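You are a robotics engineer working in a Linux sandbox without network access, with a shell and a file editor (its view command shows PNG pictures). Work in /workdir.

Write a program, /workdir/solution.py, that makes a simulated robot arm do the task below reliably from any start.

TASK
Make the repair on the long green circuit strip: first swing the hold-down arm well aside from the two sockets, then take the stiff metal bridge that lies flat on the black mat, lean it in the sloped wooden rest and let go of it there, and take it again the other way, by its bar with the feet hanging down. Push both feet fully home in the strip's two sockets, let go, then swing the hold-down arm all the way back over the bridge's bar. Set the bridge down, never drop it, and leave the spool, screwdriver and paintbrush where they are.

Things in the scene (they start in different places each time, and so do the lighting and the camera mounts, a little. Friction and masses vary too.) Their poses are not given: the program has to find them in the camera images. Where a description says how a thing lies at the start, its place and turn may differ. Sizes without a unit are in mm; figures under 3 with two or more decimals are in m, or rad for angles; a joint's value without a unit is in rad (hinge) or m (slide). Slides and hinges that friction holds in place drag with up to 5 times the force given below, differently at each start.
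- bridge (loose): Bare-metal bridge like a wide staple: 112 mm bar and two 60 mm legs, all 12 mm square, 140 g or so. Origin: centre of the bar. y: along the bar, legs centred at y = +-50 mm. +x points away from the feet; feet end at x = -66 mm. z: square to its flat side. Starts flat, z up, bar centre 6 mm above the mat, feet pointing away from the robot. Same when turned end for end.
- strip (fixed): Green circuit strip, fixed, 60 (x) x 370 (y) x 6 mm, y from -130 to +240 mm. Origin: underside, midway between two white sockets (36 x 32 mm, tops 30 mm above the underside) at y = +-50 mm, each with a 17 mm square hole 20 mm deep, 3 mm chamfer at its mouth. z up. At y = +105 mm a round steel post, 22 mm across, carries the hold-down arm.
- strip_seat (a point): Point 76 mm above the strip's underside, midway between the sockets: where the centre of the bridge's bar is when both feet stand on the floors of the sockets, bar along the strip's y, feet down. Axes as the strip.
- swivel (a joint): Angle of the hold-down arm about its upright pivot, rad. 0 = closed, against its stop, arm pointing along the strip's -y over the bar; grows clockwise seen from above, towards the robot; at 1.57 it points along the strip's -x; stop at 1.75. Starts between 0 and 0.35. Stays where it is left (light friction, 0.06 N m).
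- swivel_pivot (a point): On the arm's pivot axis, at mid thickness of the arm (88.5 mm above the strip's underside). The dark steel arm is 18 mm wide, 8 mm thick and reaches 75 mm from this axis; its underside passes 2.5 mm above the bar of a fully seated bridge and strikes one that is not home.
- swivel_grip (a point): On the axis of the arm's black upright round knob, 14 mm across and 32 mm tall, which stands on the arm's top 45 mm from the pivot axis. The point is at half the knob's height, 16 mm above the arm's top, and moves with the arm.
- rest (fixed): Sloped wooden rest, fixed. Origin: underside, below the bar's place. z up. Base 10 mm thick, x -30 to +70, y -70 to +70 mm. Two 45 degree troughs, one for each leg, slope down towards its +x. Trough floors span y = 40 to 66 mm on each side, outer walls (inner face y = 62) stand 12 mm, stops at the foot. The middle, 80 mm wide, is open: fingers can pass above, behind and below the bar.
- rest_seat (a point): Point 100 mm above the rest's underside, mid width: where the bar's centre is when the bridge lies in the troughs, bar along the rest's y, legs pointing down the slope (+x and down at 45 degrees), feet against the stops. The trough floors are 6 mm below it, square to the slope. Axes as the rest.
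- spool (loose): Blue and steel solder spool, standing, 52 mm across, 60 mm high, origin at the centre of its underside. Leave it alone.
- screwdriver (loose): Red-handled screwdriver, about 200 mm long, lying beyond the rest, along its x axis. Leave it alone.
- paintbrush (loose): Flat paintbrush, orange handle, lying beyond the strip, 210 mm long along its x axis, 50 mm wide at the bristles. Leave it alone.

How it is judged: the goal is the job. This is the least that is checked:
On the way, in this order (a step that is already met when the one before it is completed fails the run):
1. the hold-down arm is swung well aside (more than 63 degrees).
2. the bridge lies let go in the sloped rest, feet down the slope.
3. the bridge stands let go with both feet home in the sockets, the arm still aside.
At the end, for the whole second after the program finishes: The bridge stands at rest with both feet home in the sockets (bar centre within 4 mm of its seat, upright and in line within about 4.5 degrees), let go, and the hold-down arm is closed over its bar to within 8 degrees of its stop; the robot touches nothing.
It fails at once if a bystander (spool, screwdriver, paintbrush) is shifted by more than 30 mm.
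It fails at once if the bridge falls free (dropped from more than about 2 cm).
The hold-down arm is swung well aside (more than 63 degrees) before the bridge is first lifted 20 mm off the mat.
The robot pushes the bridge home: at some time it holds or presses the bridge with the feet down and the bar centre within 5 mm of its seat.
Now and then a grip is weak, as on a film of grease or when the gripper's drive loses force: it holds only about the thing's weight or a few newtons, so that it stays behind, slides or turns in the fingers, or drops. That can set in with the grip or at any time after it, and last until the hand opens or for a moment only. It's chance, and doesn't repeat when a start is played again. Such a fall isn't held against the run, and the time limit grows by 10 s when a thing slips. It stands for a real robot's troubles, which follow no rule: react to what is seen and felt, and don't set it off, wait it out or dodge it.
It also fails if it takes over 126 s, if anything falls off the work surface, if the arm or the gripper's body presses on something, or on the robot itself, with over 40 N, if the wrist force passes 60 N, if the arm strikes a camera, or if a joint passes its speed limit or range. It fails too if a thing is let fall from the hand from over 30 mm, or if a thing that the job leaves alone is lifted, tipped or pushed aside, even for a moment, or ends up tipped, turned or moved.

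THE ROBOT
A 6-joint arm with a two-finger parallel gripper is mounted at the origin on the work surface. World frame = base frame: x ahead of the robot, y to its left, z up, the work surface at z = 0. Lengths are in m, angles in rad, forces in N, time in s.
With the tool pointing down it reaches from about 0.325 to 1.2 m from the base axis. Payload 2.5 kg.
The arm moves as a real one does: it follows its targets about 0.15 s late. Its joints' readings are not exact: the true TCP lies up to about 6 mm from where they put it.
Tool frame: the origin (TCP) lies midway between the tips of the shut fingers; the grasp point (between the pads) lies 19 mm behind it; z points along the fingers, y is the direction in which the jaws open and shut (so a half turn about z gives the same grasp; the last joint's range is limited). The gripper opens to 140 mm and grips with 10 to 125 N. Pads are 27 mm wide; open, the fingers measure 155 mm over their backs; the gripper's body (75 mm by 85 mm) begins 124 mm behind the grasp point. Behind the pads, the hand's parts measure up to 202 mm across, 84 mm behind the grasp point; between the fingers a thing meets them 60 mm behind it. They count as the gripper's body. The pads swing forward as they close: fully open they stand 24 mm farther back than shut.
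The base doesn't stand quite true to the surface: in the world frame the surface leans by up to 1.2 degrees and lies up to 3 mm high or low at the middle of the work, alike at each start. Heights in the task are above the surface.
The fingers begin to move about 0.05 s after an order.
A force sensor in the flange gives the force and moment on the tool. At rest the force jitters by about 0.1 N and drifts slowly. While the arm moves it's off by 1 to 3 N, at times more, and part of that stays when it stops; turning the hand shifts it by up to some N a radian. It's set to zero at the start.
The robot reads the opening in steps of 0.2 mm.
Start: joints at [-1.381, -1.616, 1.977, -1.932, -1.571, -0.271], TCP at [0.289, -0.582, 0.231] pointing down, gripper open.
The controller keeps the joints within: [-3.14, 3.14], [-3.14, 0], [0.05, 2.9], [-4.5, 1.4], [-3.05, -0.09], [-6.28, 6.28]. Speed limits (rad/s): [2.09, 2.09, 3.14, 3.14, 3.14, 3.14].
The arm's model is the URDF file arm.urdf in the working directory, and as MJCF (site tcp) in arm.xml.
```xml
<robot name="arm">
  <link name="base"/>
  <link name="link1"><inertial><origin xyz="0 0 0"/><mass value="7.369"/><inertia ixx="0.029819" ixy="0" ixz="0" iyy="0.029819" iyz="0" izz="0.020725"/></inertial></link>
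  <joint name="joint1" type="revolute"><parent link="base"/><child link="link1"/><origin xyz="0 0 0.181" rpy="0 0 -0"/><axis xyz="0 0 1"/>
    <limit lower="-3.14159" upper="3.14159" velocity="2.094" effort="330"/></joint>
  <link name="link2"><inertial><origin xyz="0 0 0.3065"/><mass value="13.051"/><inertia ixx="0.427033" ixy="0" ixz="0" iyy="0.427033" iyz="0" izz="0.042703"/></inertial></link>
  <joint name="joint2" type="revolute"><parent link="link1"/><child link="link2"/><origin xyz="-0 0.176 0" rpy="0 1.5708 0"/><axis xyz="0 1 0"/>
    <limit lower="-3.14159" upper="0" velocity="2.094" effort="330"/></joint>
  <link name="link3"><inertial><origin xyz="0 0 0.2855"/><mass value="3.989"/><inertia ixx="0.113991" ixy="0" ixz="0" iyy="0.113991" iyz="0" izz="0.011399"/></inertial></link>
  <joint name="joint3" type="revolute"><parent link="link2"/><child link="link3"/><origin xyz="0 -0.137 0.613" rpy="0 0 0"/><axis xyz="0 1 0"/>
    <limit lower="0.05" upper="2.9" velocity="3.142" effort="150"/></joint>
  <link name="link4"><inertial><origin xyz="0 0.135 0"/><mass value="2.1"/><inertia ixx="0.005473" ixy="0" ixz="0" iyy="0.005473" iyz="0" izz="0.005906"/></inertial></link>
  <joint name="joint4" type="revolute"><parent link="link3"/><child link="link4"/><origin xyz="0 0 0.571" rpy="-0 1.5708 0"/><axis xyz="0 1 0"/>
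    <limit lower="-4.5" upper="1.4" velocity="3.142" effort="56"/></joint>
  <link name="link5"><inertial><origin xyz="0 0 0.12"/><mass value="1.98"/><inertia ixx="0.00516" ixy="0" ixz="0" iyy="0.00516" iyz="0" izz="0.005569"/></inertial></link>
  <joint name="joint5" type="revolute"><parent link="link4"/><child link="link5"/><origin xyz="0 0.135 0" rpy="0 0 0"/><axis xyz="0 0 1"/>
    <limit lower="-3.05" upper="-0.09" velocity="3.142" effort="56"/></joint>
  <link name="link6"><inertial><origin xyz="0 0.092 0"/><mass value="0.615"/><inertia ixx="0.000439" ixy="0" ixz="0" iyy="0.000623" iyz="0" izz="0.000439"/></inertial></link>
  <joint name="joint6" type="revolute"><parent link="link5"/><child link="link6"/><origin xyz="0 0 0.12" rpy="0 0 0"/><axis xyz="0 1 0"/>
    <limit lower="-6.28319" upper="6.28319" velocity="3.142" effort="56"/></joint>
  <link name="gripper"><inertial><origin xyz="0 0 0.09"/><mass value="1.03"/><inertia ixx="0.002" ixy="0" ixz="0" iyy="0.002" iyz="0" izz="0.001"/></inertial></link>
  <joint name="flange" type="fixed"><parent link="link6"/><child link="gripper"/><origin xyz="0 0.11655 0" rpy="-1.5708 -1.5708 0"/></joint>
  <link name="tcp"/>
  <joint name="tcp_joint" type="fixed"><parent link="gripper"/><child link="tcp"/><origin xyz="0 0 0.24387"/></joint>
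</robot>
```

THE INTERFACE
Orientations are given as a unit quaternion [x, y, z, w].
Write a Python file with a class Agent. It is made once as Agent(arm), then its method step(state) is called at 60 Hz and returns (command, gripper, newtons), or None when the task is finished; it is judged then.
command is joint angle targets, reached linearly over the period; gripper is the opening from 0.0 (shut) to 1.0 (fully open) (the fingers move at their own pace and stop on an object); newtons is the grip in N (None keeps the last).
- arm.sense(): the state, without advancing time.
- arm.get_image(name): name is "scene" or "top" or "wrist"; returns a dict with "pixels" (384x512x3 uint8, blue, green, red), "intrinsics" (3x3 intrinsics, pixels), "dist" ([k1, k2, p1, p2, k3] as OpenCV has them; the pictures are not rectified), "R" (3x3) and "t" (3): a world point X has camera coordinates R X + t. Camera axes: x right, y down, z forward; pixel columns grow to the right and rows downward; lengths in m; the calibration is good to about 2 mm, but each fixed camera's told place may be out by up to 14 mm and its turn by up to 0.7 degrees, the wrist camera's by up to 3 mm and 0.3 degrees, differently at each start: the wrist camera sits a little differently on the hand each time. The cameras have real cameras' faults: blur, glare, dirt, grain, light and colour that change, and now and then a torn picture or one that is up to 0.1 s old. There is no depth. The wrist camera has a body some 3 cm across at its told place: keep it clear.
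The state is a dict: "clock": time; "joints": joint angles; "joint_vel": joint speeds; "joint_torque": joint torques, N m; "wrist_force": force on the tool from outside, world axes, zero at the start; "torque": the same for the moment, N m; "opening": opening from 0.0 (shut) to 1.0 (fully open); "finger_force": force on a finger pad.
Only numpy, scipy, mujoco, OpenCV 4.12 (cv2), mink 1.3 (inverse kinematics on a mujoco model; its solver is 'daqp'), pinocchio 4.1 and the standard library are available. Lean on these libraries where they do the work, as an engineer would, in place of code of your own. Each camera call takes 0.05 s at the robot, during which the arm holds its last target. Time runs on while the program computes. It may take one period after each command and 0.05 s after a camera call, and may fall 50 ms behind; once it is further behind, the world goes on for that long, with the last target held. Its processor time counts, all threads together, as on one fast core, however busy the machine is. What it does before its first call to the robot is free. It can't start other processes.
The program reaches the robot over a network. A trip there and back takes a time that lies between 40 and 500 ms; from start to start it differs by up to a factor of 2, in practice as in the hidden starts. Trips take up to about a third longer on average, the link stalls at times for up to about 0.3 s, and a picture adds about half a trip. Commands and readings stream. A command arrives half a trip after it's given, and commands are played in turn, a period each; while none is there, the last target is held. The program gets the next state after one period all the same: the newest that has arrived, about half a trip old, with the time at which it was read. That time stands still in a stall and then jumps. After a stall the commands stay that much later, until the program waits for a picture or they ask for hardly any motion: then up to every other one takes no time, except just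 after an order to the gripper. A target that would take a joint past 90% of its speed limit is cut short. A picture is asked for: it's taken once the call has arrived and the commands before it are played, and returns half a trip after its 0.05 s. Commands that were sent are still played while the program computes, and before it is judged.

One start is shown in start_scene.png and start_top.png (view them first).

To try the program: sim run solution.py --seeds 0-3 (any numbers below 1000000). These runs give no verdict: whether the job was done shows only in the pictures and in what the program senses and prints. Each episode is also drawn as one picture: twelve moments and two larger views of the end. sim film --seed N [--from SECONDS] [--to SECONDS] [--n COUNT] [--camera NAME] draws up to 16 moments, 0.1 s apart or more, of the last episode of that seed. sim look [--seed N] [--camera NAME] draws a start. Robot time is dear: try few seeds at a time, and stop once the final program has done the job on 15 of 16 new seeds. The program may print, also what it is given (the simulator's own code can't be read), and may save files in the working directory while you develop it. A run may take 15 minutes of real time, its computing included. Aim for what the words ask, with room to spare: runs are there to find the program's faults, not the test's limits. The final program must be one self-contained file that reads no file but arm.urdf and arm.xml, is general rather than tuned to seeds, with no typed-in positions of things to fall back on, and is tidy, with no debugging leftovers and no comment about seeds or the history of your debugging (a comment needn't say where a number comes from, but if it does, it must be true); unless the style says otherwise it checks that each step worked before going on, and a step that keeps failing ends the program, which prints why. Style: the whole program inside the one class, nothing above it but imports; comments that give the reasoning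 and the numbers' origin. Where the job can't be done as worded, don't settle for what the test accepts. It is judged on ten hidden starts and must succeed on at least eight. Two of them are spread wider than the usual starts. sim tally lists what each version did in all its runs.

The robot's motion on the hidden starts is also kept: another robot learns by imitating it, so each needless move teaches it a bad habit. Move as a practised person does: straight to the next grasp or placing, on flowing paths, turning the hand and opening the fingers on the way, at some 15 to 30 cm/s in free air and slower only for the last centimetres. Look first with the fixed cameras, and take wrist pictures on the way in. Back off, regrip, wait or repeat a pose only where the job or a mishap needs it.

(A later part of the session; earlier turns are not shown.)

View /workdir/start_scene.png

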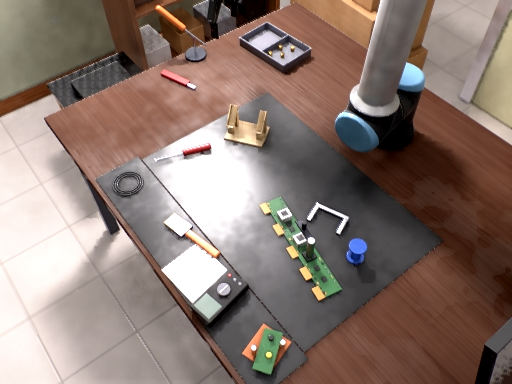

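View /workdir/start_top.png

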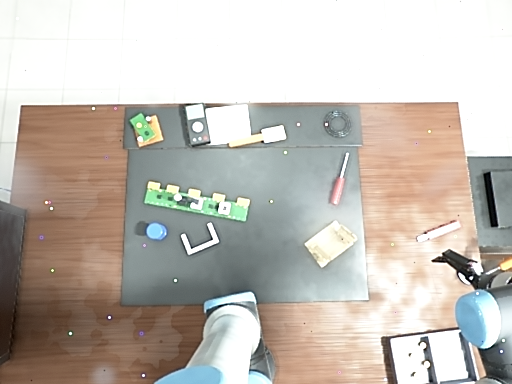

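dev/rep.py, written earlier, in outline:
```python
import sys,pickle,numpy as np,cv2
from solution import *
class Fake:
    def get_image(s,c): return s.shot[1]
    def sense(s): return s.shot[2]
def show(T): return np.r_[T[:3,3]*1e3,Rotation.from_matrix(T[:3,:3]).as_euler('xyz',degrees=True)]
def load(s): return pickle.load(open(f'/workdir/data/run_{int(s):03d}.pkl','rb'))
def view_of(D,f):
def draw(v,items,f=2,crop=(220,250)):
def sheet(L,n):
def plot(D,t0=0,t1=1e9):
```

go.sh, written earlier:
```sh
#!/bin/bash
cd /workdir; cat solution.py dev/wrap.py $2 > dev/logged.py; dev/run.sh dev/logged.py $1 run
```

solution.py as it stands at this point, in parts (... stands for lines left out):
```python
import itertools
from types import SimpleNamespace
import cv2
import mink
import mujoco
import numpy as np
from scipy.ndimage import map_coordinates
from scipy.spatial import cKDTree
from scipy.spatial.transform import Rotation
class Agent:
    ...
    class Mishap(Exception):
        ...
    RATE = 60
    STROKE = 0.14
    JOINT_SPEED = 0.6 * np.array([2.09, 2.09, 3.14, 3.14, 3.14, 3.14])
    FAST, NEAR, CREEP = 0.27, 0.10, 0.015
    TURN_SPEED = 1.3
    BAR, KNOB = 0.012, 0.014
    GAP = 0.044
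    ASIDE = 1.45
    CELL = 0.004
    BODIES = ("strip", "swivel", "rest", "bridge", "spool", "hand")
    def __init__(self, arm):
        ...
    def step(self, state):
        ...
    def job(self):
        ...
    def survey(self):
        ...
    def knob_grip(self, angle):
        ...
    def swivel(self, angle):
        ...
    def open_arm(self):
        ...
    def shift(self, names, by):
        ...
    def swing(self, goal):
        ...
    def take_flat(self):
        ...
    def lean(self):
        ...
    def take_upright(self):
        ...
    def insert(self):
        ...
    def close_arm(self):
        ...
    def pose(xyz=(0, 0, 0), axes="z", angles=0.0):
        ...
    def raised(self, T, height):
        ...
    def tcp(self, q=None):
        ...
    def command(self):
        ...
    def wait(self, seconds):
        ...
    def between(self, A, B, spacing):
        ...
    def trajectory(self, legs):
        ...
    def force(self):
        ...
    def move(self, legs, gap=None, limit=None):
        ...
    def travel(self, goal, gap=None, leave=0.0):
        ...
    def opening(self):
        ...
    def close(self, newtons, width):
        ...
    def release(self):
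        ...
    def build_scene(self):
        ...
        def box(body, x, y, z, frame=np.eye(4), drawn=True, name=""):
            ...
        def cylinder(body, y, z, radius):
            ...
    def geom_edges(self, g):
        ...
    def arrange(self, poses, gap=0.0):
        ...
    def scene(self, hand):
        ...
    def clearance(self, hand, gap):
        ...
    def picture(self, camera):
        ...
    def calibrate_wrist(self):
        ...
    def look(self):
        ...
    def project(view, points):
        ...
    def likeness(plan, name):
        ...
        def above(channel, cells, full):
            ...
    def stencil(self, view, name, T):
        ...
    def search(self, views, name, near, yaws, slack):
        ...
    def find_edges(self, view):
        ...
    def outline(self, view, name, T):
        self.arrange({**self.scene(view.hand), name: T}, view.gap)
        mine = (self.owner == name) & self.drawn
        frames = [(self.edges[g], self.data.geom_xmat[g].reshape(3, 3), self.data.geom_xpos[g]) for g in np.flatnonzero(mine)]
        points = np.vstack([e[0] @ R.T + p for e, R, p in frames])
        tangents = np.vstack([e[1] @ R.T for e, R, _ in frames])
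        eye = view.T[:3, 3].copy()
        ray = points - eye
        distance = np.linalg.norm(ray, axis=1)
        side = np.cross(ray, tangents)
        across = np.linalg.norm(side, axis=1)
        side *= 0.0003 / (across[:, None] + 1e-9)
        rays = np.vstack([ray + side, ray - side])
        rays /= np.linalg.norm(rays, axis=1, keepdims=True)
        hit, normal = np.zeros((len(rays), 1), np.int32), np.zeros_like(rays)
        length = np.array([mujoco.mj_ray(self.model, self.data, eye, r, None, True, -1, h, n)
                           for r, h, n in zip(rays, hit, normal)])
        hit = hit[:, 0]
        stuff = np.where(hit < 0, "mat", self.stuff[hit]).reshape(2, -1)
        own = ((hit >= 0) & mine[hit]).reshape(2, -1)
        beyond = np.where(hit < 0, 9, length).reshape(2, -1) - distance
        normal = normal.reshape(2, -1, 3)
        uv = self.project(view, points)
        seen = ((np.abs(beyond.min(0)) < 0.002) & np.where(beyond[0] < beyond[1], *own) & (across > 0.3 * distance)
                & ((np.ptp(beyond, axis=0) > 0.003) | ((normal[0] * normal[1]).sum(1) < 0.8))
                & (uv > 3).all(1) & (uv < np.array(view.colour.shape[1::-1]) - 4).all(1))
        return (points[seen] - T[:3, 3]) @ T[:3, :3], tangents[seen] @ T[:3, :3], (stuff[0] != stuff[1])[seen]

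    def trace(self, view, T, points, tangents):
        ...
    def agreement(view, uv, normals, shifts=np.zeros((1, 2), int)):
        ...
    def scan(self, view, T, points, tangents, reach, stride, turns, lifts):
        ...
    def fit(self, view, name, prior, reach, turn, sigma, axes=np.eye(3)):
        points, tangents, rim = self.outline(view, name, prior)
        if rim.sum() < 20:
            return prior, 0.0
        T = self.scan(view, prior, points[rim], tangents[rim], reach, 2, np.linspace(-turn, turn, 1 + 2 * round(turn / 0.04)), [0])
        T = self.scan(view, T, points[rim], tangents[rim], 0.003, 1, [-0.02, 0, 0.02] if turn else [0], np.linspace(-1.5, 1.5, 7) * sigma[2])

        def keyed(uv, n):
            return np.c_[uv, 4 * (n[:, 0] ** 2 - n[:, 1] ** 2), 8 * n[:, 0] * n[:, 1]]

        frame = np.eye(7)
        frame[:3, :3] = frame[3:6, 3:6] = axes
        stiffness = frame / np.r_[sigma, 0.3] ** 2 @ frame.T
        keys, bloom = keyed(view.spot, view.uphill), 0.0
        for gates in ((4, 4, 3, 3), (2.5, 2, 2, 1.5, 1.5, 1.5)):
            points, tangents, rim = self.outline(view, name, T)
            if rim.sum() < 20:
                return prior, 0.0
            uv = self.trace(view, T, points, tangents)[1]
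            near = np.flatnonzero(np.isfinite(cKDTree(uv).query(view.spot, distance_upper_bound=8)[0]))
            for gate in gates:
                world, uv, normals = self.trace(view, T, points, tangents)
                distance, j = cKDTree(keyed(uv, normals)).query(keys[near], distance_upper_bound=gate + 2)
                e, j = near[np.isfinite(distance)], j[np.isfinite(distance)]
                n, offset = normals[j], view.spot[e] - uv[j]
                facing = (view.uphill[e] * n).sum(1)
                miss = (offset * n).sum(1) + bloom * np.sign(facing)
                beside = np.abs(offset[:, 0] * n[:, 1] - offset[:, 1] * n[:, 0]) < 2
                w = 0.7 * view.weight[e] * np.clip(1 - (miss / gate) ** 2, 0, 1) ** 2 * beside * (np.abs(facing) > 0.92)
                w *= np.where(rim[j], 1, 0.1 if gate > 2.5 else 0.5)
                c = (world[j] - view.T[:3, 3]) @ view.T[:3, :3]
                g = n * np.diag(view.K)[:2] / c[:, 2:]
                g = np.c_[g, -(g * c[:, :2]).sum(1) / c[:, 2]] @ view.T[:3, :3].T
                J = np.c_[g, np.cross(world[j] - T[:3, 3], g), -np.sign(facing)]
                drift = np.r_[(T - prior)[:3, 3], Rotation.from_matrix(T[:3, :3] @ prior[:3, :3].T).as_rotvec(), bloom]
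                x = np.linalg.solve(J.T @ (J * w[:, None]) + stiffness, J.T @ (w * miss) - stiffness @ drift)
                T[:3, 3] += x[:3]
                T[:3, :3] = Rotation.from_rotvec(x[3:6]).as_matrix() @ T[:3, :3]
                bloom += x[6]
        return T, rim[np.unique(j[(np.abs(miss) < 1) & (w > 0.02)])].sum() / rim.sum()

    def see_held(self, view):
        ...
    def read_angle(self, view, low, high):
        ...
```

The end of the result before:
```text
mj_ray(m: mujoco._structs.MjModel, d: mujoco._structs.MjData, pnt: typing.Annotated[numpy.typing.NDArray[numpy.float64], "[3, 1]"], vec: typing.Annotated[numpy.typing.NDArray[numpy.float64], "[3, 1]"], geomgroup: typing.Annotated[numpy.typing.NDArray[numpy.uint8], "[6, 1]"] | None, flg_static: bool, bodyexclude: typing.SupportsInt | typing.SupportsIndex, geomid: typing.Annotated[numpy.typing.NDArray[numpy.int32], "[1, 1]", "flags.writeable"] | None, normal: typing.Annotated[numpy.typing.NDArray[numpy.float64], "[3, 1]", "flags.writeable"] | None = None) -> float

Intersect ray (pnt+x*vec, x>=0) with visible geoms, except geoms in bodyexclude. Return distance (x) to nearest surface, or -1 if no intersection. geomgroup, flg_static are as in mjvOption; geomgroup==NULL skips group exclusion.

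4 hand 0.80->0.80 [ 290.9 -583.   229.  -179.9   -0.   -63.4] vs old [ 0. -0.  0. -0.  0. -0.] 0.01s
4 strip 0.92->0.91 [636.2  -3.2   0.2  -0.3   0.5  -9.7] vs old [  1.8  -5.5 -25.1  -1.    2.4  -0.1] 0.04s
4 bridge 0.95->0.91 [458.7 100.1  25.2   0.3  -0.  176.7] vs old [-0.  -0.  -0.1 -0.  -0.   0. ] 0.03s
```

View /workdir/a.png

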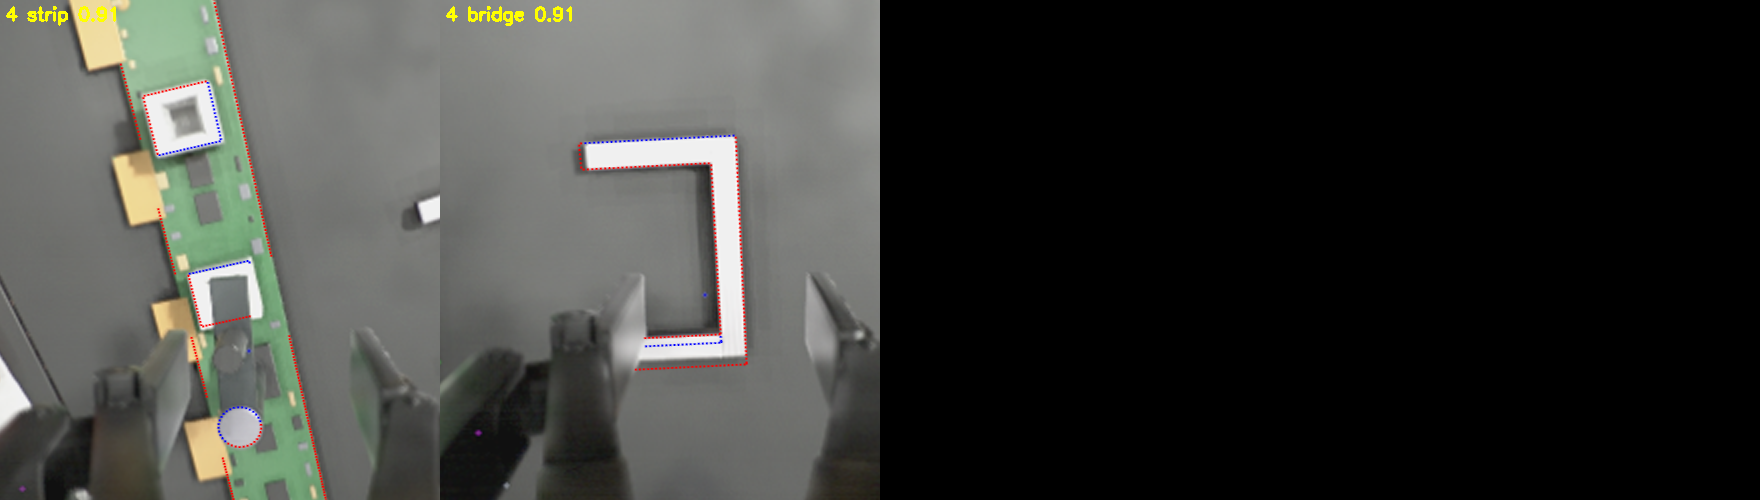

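```bash
cd /workdir; python - <<'E'
s=open('solution.py').read()
s=s.replace('''        mine = (self.owner == name) & self.drawn
        frames = [(self.edges[g], self.data.geom_xmat[g].reshape(3, 3), self.data.geom_xpos[g]) for g in np.flatnonzero(mine)]
''','''        geoms = np.flatnonzero((self.owner == name) & self.drawn)
        frames = [(self.edges[g], self.data.geom_xmat[g].reshape(3, 3), self.data.geom_xpos[g]) for g in geoms]
        source = np.repeat(geoms, [len(self.edges[g][0]) for g in geoms])
''')
s=s.replace('''        hit = hit[:, 0]
        stuff = np.where(hit < 0, "mat", self.stuff[hit]).reshape(2, -1)
        own = ((hit >= 0) & mine[hit]).reshape(2, -1)
        beyond = np.where(hit < 0, 9, length).reshape(2, -1) - distance
''','''        hit = hit.reshape(2, -1)
        stuff = np.where(hit < 0, "mat", self.stuff[hit])
        beyond = np.where(hit < 0, 9, length.reshape(2, -1)) - distance
''')
s=s.replace("seen = ((np.abs(beyond.min(0)) < 0.002) & np.where(beyond[0] < beyond[1], *own) & (across > 0.3 * distance)",
"seen = ((hit == source).any(0) & ((hit == source) | (beyond > -0.002)).all(0) & (beyond.max(0) > -0.002)\n                & (across > 0.3 * distance)")
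s=s.replace("T = self.scan(view, T, points[rim], tangents[rim], 0.003, 1,","T = self.scan(view, T, points, tangents, 0.003, 1,")
open('solution.py','w').write(s)
E
dev/go.sh 4; python dev/rep.py 4
```

View /workdir/a.png

View /workdir/b.png

```text
seed 4: ran (33.54 s, 1.97 s of it while the program computed)
  peaks (forces smoothed over 0.04 s; joint_speed as a share of its limit): {'wrist_N': 53.56, 'joint_speed': 0.6}
  printed:
    FILE r_1799213798194567069.pkl
seed 4 drawn, picture: /workdir/pics/film_30_4.png
1 run
  1.05   fit hand 0.80 [ 290.9 -583.0  229.0 -179.9   -0.0  -63.4] d [ 1.5 -1.3  2.2  0.1  0.0 -0.2]
  1.05 open_arm
  1.05 travel
  5.34   -> move False
  6.10   fit strip 0.79 [636.1  -3.2   2.2   0.2   0.4  -9.6] d [19.5  5.0  2.2  0.2  0.4  2.4]
  6.10   angle 0.14
  6.10 swing
  7.11   -> move False
  7.11 close
  8.93   -> move False
  8.93 release
  9.27 take_flat
  9.27 travel
 11.02   -> move False
 11.61   fit bridge 0.89 [459.0 100.9  10.3  -0.1  -0.4 176.7] d [ 3.3 -1.8  2.1 -0.1 -0.4  2.7]
 12.68   -> move False
 12.68 close
 13.07 lean
 13.07 travel
 14.72   -> move False
 15.28   fit bridge 0.68 [ 432.6 -170.9  144.2   -0.6  -44.8 -120.1] d [ 1.0  0.1 -0.2 -0.6  0.0  0.1]
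 15.28   fit rest 0.67 [ 432.1 -168.8    8.5    0.5    0.6   59.5] d [ 1.5  2.0  4.2  0.5  0.6 -0.5]
 16.78   -> move False
 16.78 release
 17.13 take_upright
 18.81   -> move False
 19.38   fit rest 0.74 [ 430.6 -170.0    6.2   -0.3    0.5   59.2] d [-1.8  0.6 -2.3 -0.7 -0.1 -0.3]
 19.38   fit bridge 0.87 [ 431.9 -169.8  106.8    0.0  -45.1 -120.9] d [ 0.4  1.5  0.5 -0.2  0.4  0.1]
 20.18   -> move False
 20.18 close
 20.62 insert
 20.62 travel
 22.58   -> move False
 23.20   fit bridge 0.93 [ 635.3   -6.9  122.1 -168.5  -89.6  -21.4] d [ 3.7  3.4 -0.5 -0.3  0.0 -0.2]
 23.20   fit strip 0.96 [636.0  -3.1   2.4   0.1   0.5  -9.7] d [-0.1  0.1  0.1 -0.2  0.1 -0.1]
 24.84   -> move True
 24.84 release
 25.19 close_arm
 25.19 travel
 27.05   -> move False
 27.62   angle 1.415
 27.62 swing
 28.47   -> move False
 28.47 close
 30.38   -> move False
 30.38 release
 31.43   -> move False
 32.01   fit bridge 0.83 [636.4  -5.0  79.2 168.4 -88.8   1.9] d [ 0.8  1.8  0.1  0.1 -0.7 -0.3]
 32.01   angle 0.02
```

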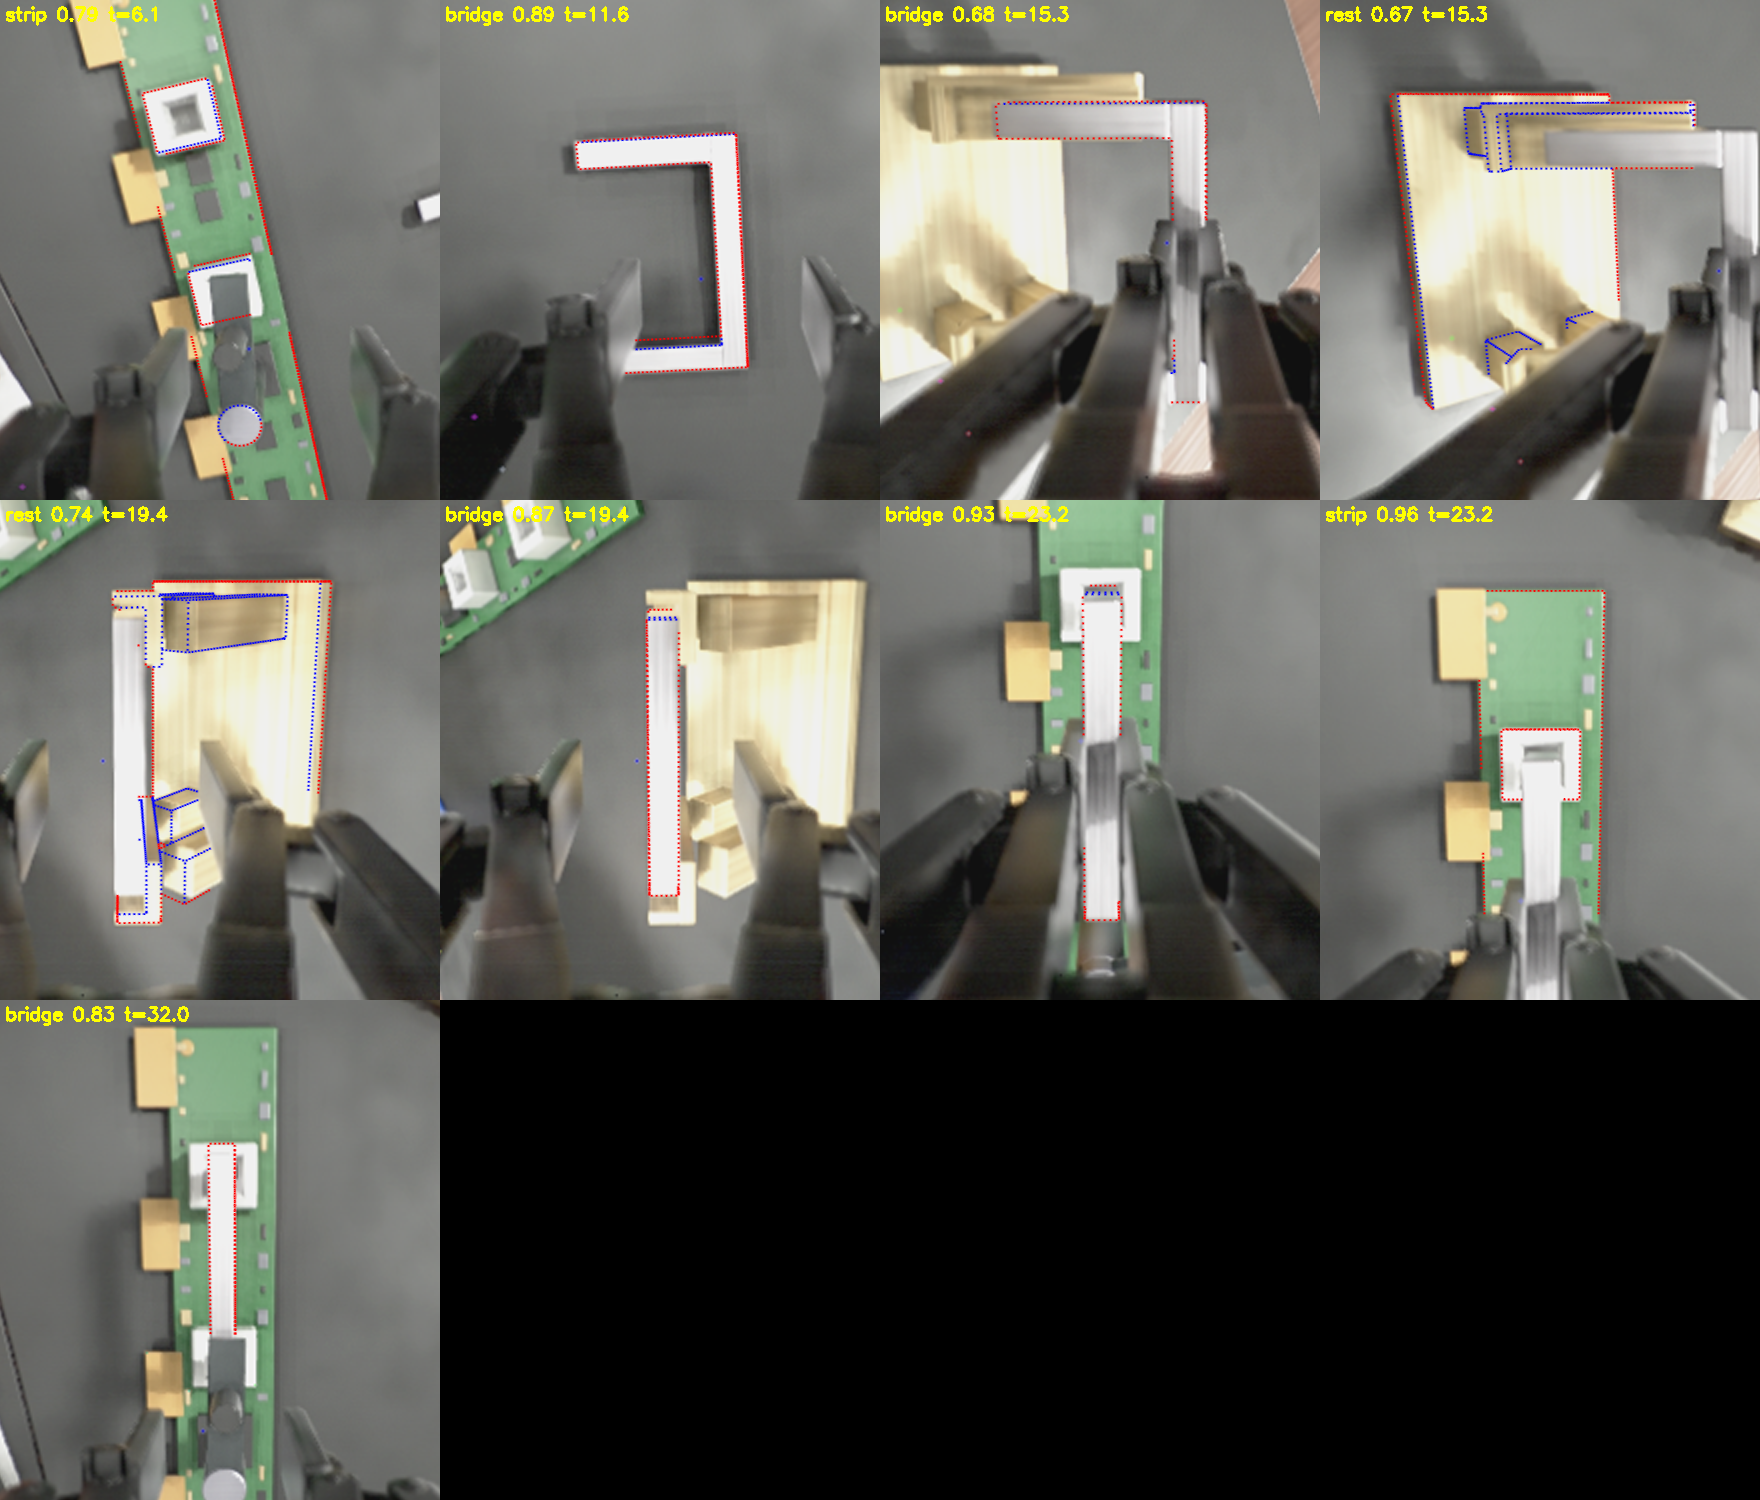

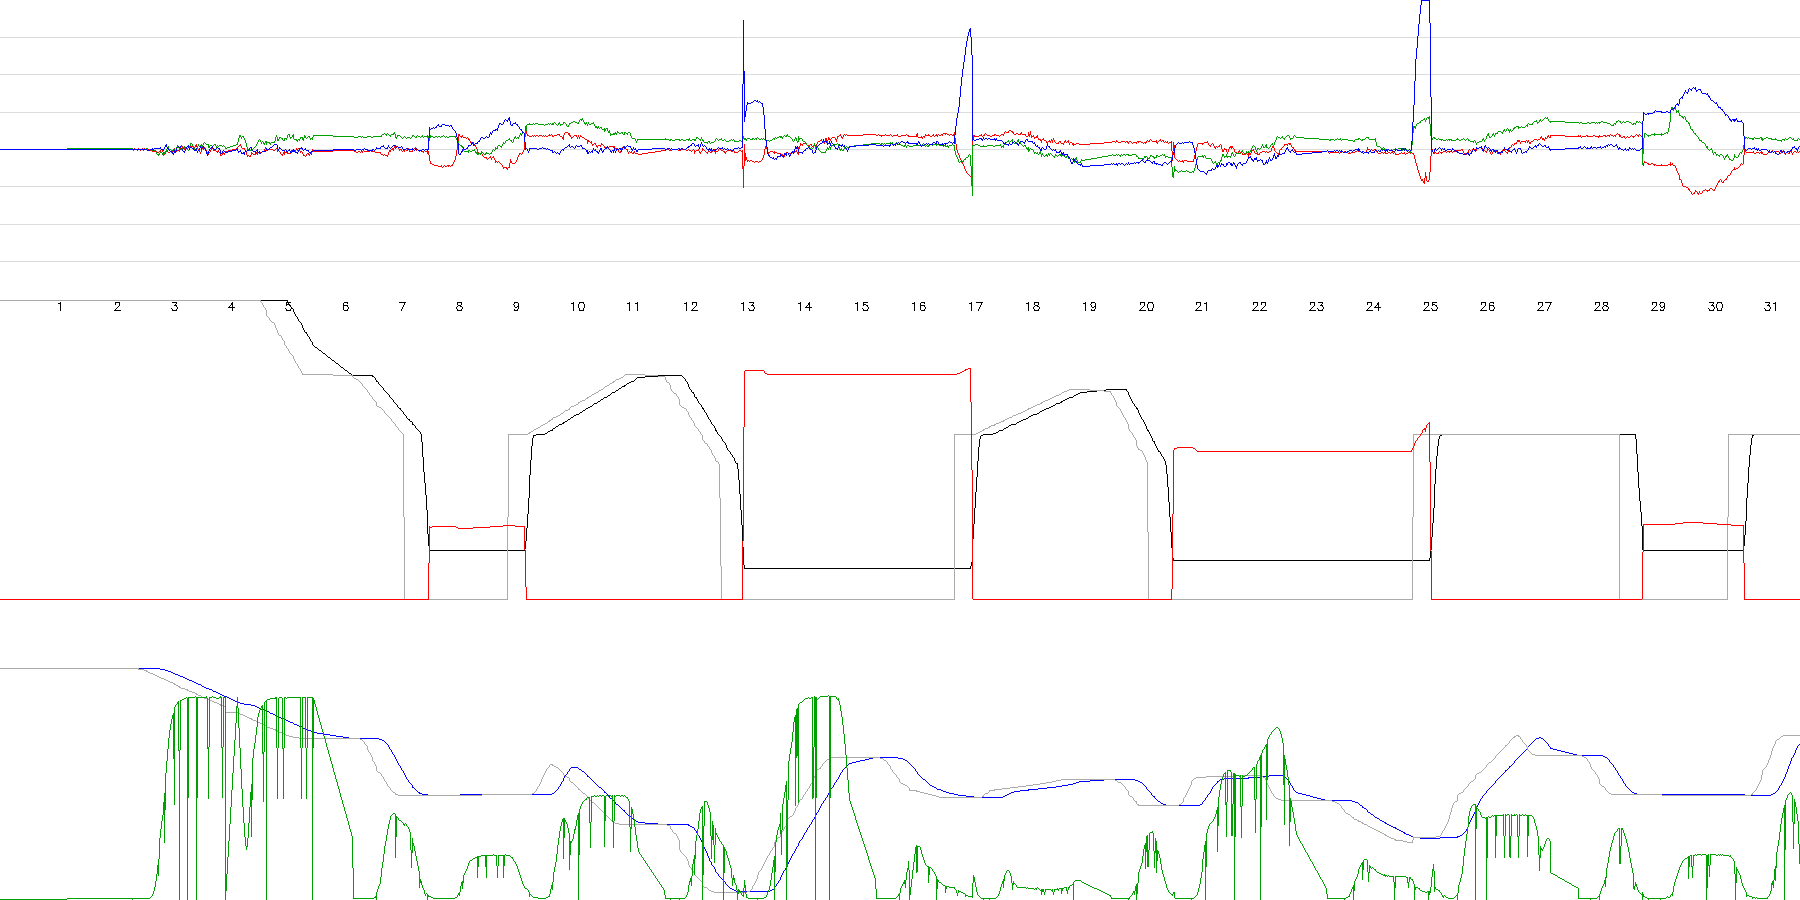

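```bash
cd /workdir; cat > dev/tr.py <<'E'
import sys; sys.path.insert(0,'/workdir/dev')
from rep import *
np.set_printoptions(precision=2)
D=load(sys.argv[1]); k=int(sys.argv[4]) if len(sys.argv)>4 else 2
for st,r in [l for l in D['log'] if float(sys.argv[2])<=l[0]['clock']<=float(sys.argv[3])][::k]:
    print(f"{st['clock']:.2f}",A.tcp(st['joints'])[:3,3]*1e3,'cmd',A.tcp(r[0])[:3,3]*1e3,'F',st['wrist_force'],'M',st['torque'],f"gap {st['opening']*140:.1f}/{r[1]*140:.0f} ff {st['finger_force']:.1f}")
E
python dev/tr.py 4 12.8 13.45 1; echo; python dev/tr.py 4 16.3 17.1; echo;  python dev/tr.py 4 20.35 21.0; echo; python dev/tr.py 4 24.3 25.2
```

View /workdir/pics/film_30_4.png

```text
12.81 [458.98 100.94  12.43] cmd [458.99 100.95   6.77] F [-0.2   2.14  0.11] M [ 0.07 -0.   -0.02] gap 39.8/0 ff 0.0
12.82 [458.95 100.95  11.62] cmd [458.99 100.95   6.77] F [-0.4   2.45 -0.13] M [ 0.07  0.   -0.01] gap 39.5/0 ff 0.0
12.84 [458.93 100.95  10.88] cmd [458.99 100.95   6.77] F [-0.39  2.32  0.  ] M [ 0.07  0.   -0.01] gap 39.1/0 ff 0.0
12.86 [458.91 100.94  10.23] cmd [458.99 100.95   6.77] F [-0.66  2.63 -0.15] M [ 0.07  0.01 -0.  ] gap 38.6/0 ff 0.0
12.87 [458.9  100.95   9.93] cmd [458.99 100.95   6.77] F [-0.53  2.46 -0.17] M [ 0.08  0.01 -0.01] gap 38.4/0 ff 0.0
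12.88 [458.9  100.95   9.41] cmd [458.99 100.95   6.77] F [-0.36  2.68 -0.17] M [ 0.08  0.01 -0.01] gap 38.0/0 ff 0.0
12.90 [458.89 100.96   8.98] cmd [458.99 100.95   6.77] F [-0.52  2.36  0.29] M [ 0.08  0.   -0.01] gap 37.5/0 ff 0.0
12.92 [458.89 100.96   8.58] cmd [458.99 100.95   6.77] F [-0.92  2.12  0.24] M [ 0.08  0.01 -0.  ] gap 37.1/0 ff 0.0
12.93 [458.88 100.95   8.24] cmd [458.99 100.95   6.77] F [-0.86  2.24  0.33] M [ 0.07  0.01 -0.  ] gap 36.8/0 ff 0.0
12.95 [458.88 100.96   7.96] cmd [458.99 100.95   6.77] F [-0.75  2.18  0.2 ] M [ 0.07  0.   -0.01] gap 36.4/0 ff 0.0
12.96 [458.87 100.96   7.83] cmd [458.99 100.95   6.77] F [-0.82  2.24  0.14] M [ 0.08  0.01 -0.01] gap 36.2/0 ff 0.0
12.96 [458.87 100.96   7.83] cmd [458.99 100.95   6.77] F [-0.82  2.24  0.14] M [ 0.08  0.01 -0.01] gap 36.2/0 ff 0.0
12.97 [458.88 100.97   7.63] cmd [458.99 100.95   6.77] F [-0.46  2.17  0.44] M [ 0.08 -0.01 -0.01] gap 33.7/0 ff 0.0
12.99 [458.88 100.95   7.45] cmd [458.99 100.95   6.77] F [-0.25  2.39  0.36] M [ 0.08 -0.   -0.01] gap 30.1/0 ff 0.0
13.03 [458.9  100.96   7.21] cmd [458.99 100.95   6.77] F [-0.59  2.26  0.51] M [ 0.07 -0.01 -0.01] gap 21.9/0 ff 0.0
13.04 [458.91 100.96   7.12] cmd [458.99 100.95   6.77] F [-0.34  2.26  0.41] M [ 0.07  0.   -0.  ] gap 17.9/0 ff 0.0
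13.07 [458.98 100.95   7.02] cmd [458.99 100.95   6.77] F [-10.27   3.42  34.42] M [0.44 3.5  0.01] gap 9.9/0 ff 31.2
13.09 [459.33 100.9    7.24] cmd [458.99 100.95   6.79] F [1.35 2.74 7.48] M [ 0.19 -0.2  -0.01] gap 8.1/0 ff 60.6
13.11 [459.52 100.87   7.32] cmd [458.99 100.95   6.85] F [-2.84  2.95  9.56] M [ 0.37  0.89 -0.01] gap 8.1/0 ff 61.1
13.12 [459.51 100.88   7.29] cmd [458.99 100.95   6.96] F [-2.14  2.48 11.01] M [ 0.18  0.73 -0.01] gap 8.1/0 ff 61.1
13.14 [459.53 100.88   7.29] cmd [458.99 100.95   7.16] F [-3.23  3.03 12.59] M [ 0.27  1.08 -0.01] gap 8.1/0 ff 61.2
13.16 [459.54 100.88   7.29] cmd [459.   100.95   7.47] F [-2.96  2.85 12.32] M [ 0.25  0.99 -0.01] gap 8.1/0 ff 61.2
13.17 [459.56 100.87   7.29] cmd [459.   100.95   7.93] F [-3.29  2.86 12.33] M [ 0.26  0.97 -0.  ] gap 8.1/0 ff 61.2
13.18 [459.57 100.87   7.28] cmd [459.01 100.95   8.56] F [-2.88  2.6  12.44] M [ 0.24  0.99 -0.01] gap 8.1/0 ff 61.2
13.20 [459.58 100.87   7.29] cmd [459.03 100.95   9.38] F [-2.91  2.77 12.63] M [ 0.25  0.99 -0.01] gap 8.1/0 ff 61.2
13.22 [459.59 100.87   7.28] cmd [459.04 100.94  10.41] F [-3.12  2.81 12.49] M [ 0.25  0.99 -0.01] gap 8.1/0 ff 61.3
13.23 [459.6  100.86   7.28] cmd [459.06 100.94  11.65] F [-3.09  2.93 12.67] M [ 0.24  1.   -0.01] gap 8.1/0 ff 61.3
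13.25 [459.6  100.87   7.28] cmd [459.08 100.94  13.11] F [-3.1   2.96 12.81] M [0.25 1.   0.  ] gap 8.1/0 ff 61.3
13.27 [459.61 100.86   7.28] cmd [459.1  100.93  14.78] F [-3.43  2.74 12.99] M [ 0.24  1.   -0.01] gap 8.1/0 ff 61.3
13.28 [459.61 100.87   7.28] cmd [459.12 100.89  16.63] F [-3.28  3.   12.98] M [ 0.24  1.01 -0.01] gap 8.1/0 ff 61.3
13.30 [459.61 100.86   7.28] cmd [459.12 100.8   18.64] F [-3.23  2.78 12.9 ] M [ 0.25  1.   -0.01] gap 8.1/0 ff 61.3
13.32 [459.62 100.86   7.28] cmd [459.12 100.6   20.77] F [-3.11  3.08 13.15] M [ 0.24  1.01 -0.01] gap 8.1/0 ff 61.3
13.32 [459.62 100.86   7.28] cmd [459.11 100.27  22.98] F [-3.11  3.08 13.15] M [ 0.24  1.01 -0.01] gap 8.1/0 ff 61.3
13.33 [459.62 100.86   7.28] cmd [459.07  99.73  25.23] F [-3.39  2.88 12.53] M [ 0.25  0.99 -0.01] gap 8.1/0 ff 61.3
13.35 [459.62 100.86   7.28] cmd [459.01  98.96  27.48] F [-3.09  2.64 12.73] M [ 0.24  1.01 -0.01] gap 8.1/0 ff 61.3
13.39 [459.63 100.86   7.29] cmd [458.93  97.89  29.7 ] F [-3.04  2.95 12.39] M [ 0.25  0.98 -0.  ] gap 8.1/0 ff 61.3
13.41 [459.62 100.86   7.29] cmd [458.82  96.5   31.86] F [-2.63  2.8  12.21] M [ 0.24  0.9  -0.01] gap 8.1/0 ff 61.3
13.43 [459.62 100.86   7.29] cmd [458.68  94.77  33.94] F [-2.12  2.97 10.52] M [ 0.22  0.69 -0.01] gap 8.1/0 ff 61.1
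13.44 [459.6  100.86   7.31] cmd [458.51  92.66  35.94] F [-0.91  2.66  8.01] M [ 0.18  0.26 -0.02] gap 8.1/0 ff 60.9

16.30 [ 432.29 -169.71  116.83] cmd [ 432.39 -169.66  105.55] F [3.65 0.68 1.41] M [ 1.7  -1.01  0.04] gap 8.1/0 ff 60.1
16.32 [ 432.3  -169.69  115.74] cmd [ 432.39 -169.66  105.05] F [3.74 1.04 1.49] M [ 1.69 -1.01  0.04] gap 8.1/0 ff 60.1
16.36 [ 432.3  -169.67  114.34] cmd [ 432.39 -169.66  104.55] F [3.46 1.28 1.38] M [ 1.71 -1.02  0.02] gap 8.1/0 ff 60.1
16.40 [ 432.29 -169.64  112.73] cmd [ 432.38 -169.66  104.05] F [3.92 1.29 1.97] M [ 1.71 -1.01  0.02] gap 8.1/0 ff 60.1
16.43 [ 432.26 -169.62  111.6 ] cmd [ 432.38 -169.66  103.56] F [3.66 1.32 1.71] M [ 1.71 -1.01  0.02] gap 8.1/0 ff 60.1
16.47 [ 432.26 -169.62  110.63] cmd [ 432.38 -169.66  103.07] F [3.68 1.15 2.01] M [ 1.71 -1.01  0.02] gap 8.1/0 ff 60.1
16.48 [ 432.26 -169.61  110.2 ] cmd [ 432.38 -169.66  102.62] F [3.57 1.37 2.08] M [ 1.7  -1.    0.03] gap 8.1/0 ff 60.1
16.52 [ 432.26 -169.61  109.42] cmd [ 432.37 -169.66  102.23] F [3.78 1.1  1.43] M [ 1.71 -1.02  0.02] gap 8.1/0 ff 60.1
16.56 [ 432.27 -169.61  108.57] cmd [ 432.37 -169.66  101.92] F [3.73 1.07 1.49] M [ 1.71 -1.    0.03] gap 8.1/0 ff 60.1
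16.60 [ 432.28 -169.61  107.81] cmd [ 432.37 -169.66  101.69] F [4.19 0.96 1.53] M [ 1.7  -1.01  0.02] gap 8.1/0 ff 60.1
16.62 [ 432.29 -169.62  107.39] cmd [ 432.37 -169.66  101.54] F [4.39 0.86 1.56] M [ 1.71 -1.01  0.03] gap 8.1/0 ff 60.1
16.66 [ 432.3  -169.62  106.85] cmd [ 432.37 -169.66  101.46] F [3.88 1.04 1.55] M [ 1.7  -1.    0.03] gap 8.1/0 ff 60.1
16.69 [ 432.31 -169.61  106.31] cmd [ 432.37 -169.66  101.43] F [3.83 1.   2.04] M [ 1.68 -1.    0.02] gap 8.1/0 ff 60.1
16.73 [ 432.31 -169.62  105.67] cmd [ 432.37 -169.66  101.42] F [3.68 1.34 1.63] M [ 1.69 -0.99  0.03] gap 8.1/0 ff 60.1
16.77 [ 432.32 -169.62  105.16] cmd [ 432.37 -169.66  101.42] F [4.43 1.19 1.55] M [ 1.7  -0.99  0.03] gap 8.1/0 ff 60.1
16.80 [ 432.32 -169.66  104.7 ] cmd [ 432.37 -169.66  101.42] F [ 2.8  -0.83  4.9 ] M [ 0.58 -0.24  0.08] gap 8.1/44 ff 60.1
16.82 [ 432.33 -169.76  104.44] cmd [ 432.37 -169.66  101.42] F [-0.31 -2.11  8.75] M [-0.54  0.9  -0.35] gap 8.1/44 ff 60.2
16.86 [ 432.32 -169.93  104.12] cmd [ 432.37 -169.66  101.42] F [-1.56 -3.61 11.98] M [-1.63  1.72 -0.51] gap 8.1/44 ff 60.3
16.90 [ 432.38 -170.13  103.8 ] cmd [ 432.37 -169.66  101.42] F [-3.06 -3.55 18.19] M [-2.87  2.87 -0.85] gap 8.1/44 ff 60.7
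16.93 [ 432.48 -170.28  103.61] cmd [ 432.37 -169.66  101.42] F [-4.02 -3.1  22.56] M [-3.68  3.76 -1.25] gap 8.1/44 ff 61.0
16.97 [ 432.56 -170.4   103.45] cmd [ 432.37 -169.66  101.42] F [-5.45 -2.6  25.96] M [-4.37  4.52 -1.57] gap 8.1/44 ff 61.3
16.99 [ 432.62 -170.47  103.34] cmd [ 432.37 -169.66  101.42] F [-6.01 -2.18 28.22] M [-4.77  5.02 -1.79] gap 8.1/44 ff 61.4
17.02 [ 432.69 -170.56  103.24] cmd [ 432.37 -169.66  101.42] F [-6.78 -1.79 30.71] M [-5.19  5.56 -2.05] gap 8.1/44 ff 61.6
17.06 [ 432.73 -170.62  103.16] cmd [ 432.37 -169.66  101.42] F [-7.26 -1.57 32.25] M [-5.48  5.95 -2.24] gap 8.1/44 ff 61.8
17.10 [ 432.71 -170.64  102.96] cmd [ 432.37 -169.66  101.42] F [5.16 0.94 2.38] M [ 1.47 -1.08  0.2 ] gap 14.0/44 ff 0.1

20.35 [ 436.58 -162.38   98.72] cmd [ 438.81 -158.27   93.36] F [ 1.64 -1.73 -3.63] M [-1.57  0.8  -0.02] gap 40.2/0 ff 0.0
20.40 [ 437.38 -160.69   96.62] cmd [ 438.81 -158.27   93.36] F [ 2.54 -1.58 -4.11] M [-1.57  0.81 -0.01] gap 39.1/0 ff 0.0
20.43 [ 437.78 -159.9    95.62] cmd [ 438.81 -158.27   93.36] F [ 2.33 -1.45 -4.2 ] M [-1.56  0.8  -0.02] gap 38.2/0 ff 0.0
20.47 [ 438.08 -159.33   94.88] cmd [ 438.81 -158.27   93.36] F [ 1.77 -1.38 -3.39] M [-1.56  0.8  -0.02] gap 37.3/0 ff 0.0
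20.51 [ 438.35 -158.86   94.27] cmd [ 438.81 -158.27   93.36] F [ 1.92 -1.76 -3.68] M [-1.56  0.8  -0.02] gap 35.3/0 ff 0.0
20.54 [ 438.49 -158.63   93.95] cmd [ 438.81 -158.27   93.36] F [ 1.71 -2.27 -3.7 ] M [-1.56  0.81 -0.03] gap 28.0/0 ff 0.0
20.57 [ 438.6  -158.49   93.74] cmd [ 438.81 -158.27   93.36] F [ 1.9  -2.12 -3.28] M [-1.56  0.8  -0.01] gap 19.9/0 ff 0.0
20.61 [ 438.66 -158.4    93.6 ] cmd [ 438.81 -158.27   93.36] F [-2.95 -7.34 -2.42] M [-2.21  1.38  0.18] gap 11.8/0 ff 5.4
20.63 [ 438.72 -158.68   93.62] cmd [ 438.81 -158.27   93.38] F [ 0.41 -4.42 -0.84] M [-1.73  0.95  0.  ] gap 10.2/0 ff 40.0
20.67 [ 438.77 -158.7    93.6 ] cmd [ 438.81 -158.27   93.55] F [-2.4  -5.67  1.07] M [-1.5   1.28  0.41] gap 10.2/0 ff 40.4
20.71 [ 438.78 -158.73   93.58] cmd [ 438.82 -158.28   94.06] F [-3.14 -6.17  1.97] M [-1.38  1.35  0.52] gap 10.2/0 ff 40.5
20.74 [ 438.8  -158.74   93.57] cmd [ 438.82 -158.29   95.15] F [-3.25 -5.85  1.7 ] M [-1.39  1.35  0.52] gap 10.2/0 ff 40.4
20.77 [ 438.81 -158.75   93.56] cmd [ 438.83 -158.32   97.  ] F [-2.99 -5.92  1.82] M [-1.38  1.34  0.53] gap 10.2/0 ff 40.4
20.81 [ 438.82 -158.77   93.56] cmd [ 438.84 -158.35   99.7 ] F [-3.32 -5.78  1.69] M [-1.37  1.35  0.54] gap 10.2/0 ff 40.5
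20.84 [ 438.83 -158.78   93.56] cmd [ 438.88 -158.36  103.21] F [-3.   -5.97  1.9 ] M [-1.36  1.35  0.53] gap 10.2/0 ff 40.5
20.88 [ 438.83 -158.77   93.55] cmd [ 439.08 -158.22  107.26] F [-3.18 -5.88  1.98] M [-1.35  1.37  0.56] gap 10.2/0 ff 40.5
20.91 [ 438.83 -158.77   93.55] cmd [ 439.69 -157.76  111.41] F [-3.31 -6.03  2.07] M [-1.33  1.37  0.56] gap 10.2/0 ff 40.5
20.94 [ 438.83 -158.78   93.56] cmd [ 440.96 -156.77  115.18] F [-3.31 -6.05  1.78] M [-1.35  1.38  0.57] gap 10.2/0 ff 40.5
20.94 [ 438.83 -158.78   93.56] cmd [ 443.09 -155.11  118.19] F [-3.31 -6.05  1.78] M [-1.35  1.38  0.57] gap 10.2/0 ff 40.5
20.98 [ 438.83 -158.77   93.57] cmd [ 446.13 -152.75  120.27] F [-3.09 -6.12  0.79] M [-1.52  1.36  0.47] gap 10.2/0 ff 40.4

24.31 [637.37  -0.22  77.61] cmd [637.47   0.06  65.4 ] F [-0.96  0.4  -0.11] M [-1.    0.19  0.  ] gap 10.2/0 ff 39.6
24.34 [637.39  -0.2   76.57] cmd [637.47   0.07  64.4 ] F [-1.11 -0.21 -0.3 ] M [-1.04  0.19  0.01] gap 10.2/0 ff 39.6
24.38 [637.39  -0.2   75.52] cmd [637.47   0.07  63.41] F [-1.12 -0.04  0.  ] M [-1.06  0.2  -0.01] gap 10.2/0 ff 39.6
24.41 [637.41  -0.2   74.51] cmd [637.46   0.07  62.46] F [-0.82 -0.05  0.1 ] M [-1.1   0.19 -0.  ] gap 10.2/0 ff 39.6
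24.44 [637.41  -0.2   73.51] cmd [637.46   0.07  61.57] F [-1.15 -0.25 -0.28] M [-1.12  0.2   0.  ] gap 10.2/0 ff 39.6
24.48 [637.42  -0.2   72.5 ] cmd [637.45   0.07  60.76] F [-0.55 -0.24 -0.36] M [-1.14  0.21 -0.  ] gap 10.2/0 ff 39.6
24.50 [637.42  -0.2   71.75] cmd [637.45   0.07  60.07] F [-0.78  0.07 -0.48] M [-1.14  0.2  -0.  ] gap 10.2/0 ff 39.6
24.50 [637.42  -0.2   71.75] cmd [637.45   0.07  59.48] F [-0.78  0.07 -0.48] M [-1.14  0.2  -0.  ] gap 10.2/0 ff 39.6
24.53 [637.42  -0.21  70.75] cmd [637.45   0.07  59.  ] F [-1.27 -0.31 -0.02] M [-1.16  0.2   0.  ] gap 10.2/0 ff 39.6
24.60 [637.42  -0.21  68.74] cmd [637.45   0.07  58.58] F [-1.09  0.17 -0.33] M [-1.18  0.21 -0.  ] gap 10.2/0 ff 39.6
24.64 [637.43  -0.21  67.49] cmd [637.45   0.07  58.21] F [-1.18 -0.14  0.15] M [-1.18  0.21  0.  ] gap 10.2/0 ff 39.6
24.68 [637.43  -0.22  66.49] cmd [637.45   0.07  57.86] F [-0.96  0.18 -0.19] M [-1.19  0.21  0.  ] gap 10.2/0 ff 39.6
24.71 [637.43  -0.22  65.5 ] cmd [637.45   0.07  57.51] F [-1.31  0.14  0.14] M [-1.21  0.22  0.  ] gap 10.2/0 ff 39.6
24.74 [637.43  -0.21  64.53] cmd [637.45   0.07  57.16] F [-1.13 -0.34 -0.46] M [-1.23  0.22 -0.  ] gap 10.2/0 ff 39.6
24.77 [637.42  -0.22  63.8 ] cmd [637.45   0.07  56.81] F [-0.44 -0.52  0.03] M [-1.23  0.22 -0.  ] gap 10.2/0 ff 39.6
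24.80 [637.42  -0.22  62.89] cmd [637.46   0.07  56.46] F [-0.81 -0.29  0.02] M [-1.23  0.22  0.  ] gap 10.2/0 ff 39.6
24.84 [637.48  -0.13  61.89] cmd [637.48  -0.13  61.89] F [-1.    6.07 10.21] M [ 0.72  0.25 -0.05] gap 10.2/44 ff 40.7
24.86 [637.68  -0.06  61.67] cmd [637.48  -0.13  61.89] F [-1.71  5.87 13.59] M [ 0.7   0.48 -0.08] gap 10.2/44 ff 41.0
24.88 [637.98  -0.04  61.4 ] cmd [637.48  -0.13  61.89] F [-3.34  5.7  22.39] M [ 0.58  1.08 -0.09] gap 10.4/44 ff 42.1
24.94 [638.8   -0.2   61.21] cmd [637.48  -0.13  61.89] F [-6.67  7.28 35.  ] M [ 1.26  2.5  -0.08] gap 10.4/44 ff 43.6
24.98 [639.17  -0.27  61.12] cmd [637.48  -0.13  61.89] F [-8.23  7.68 41.25] M [ 1.47  3.18 -0.07] gap 10.4/44 ff 44.3
25.01 [639.5   -0.33  61.01] cmd [637.48  -0.13  61.89] F [-8.25  7.68 44.25] M [ 1.56  3.17 -0.06] gap 10.4/44 ff 44.8
25.04 [639.82  -0.4   60.94] cmd [637.48  -0.13  61.89] F [-9.17  8.18 49.34] M [ 1.77  3.58 -0.05] gap 10.4/44 ff 45.6
25.07 [640.09  -0.44  60.82] cmd [637.48  -0.13  61.89] F [-8.13  8.25 51.87] M [ 1.87  3.28 -0.06] gap 10.4/44 ff 46.3
25.11 [640.4   -0.5   60.73] cmd [637.48  -0.13  61.89] F [-8.61  8.4  55.52] M [ 1.99  3.52 -0.04] gap 10.4/44 ff 47.1
25.12 [640.55  -0.54  60.78] cmd [637.48  -0.13  61.89] F [-8.11  8.89 55.07] M [ 2.06  3.49 -0.05] gap 10.4/44 ff 47.3
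25.16 [640.11  -0.52  60.86] cmd [637.48  -0.13  61.89] F [0.41 2.36 0.36] M [ 0.01 -0.11 -0.  ] gap 14.5/44 ff 0.0
```

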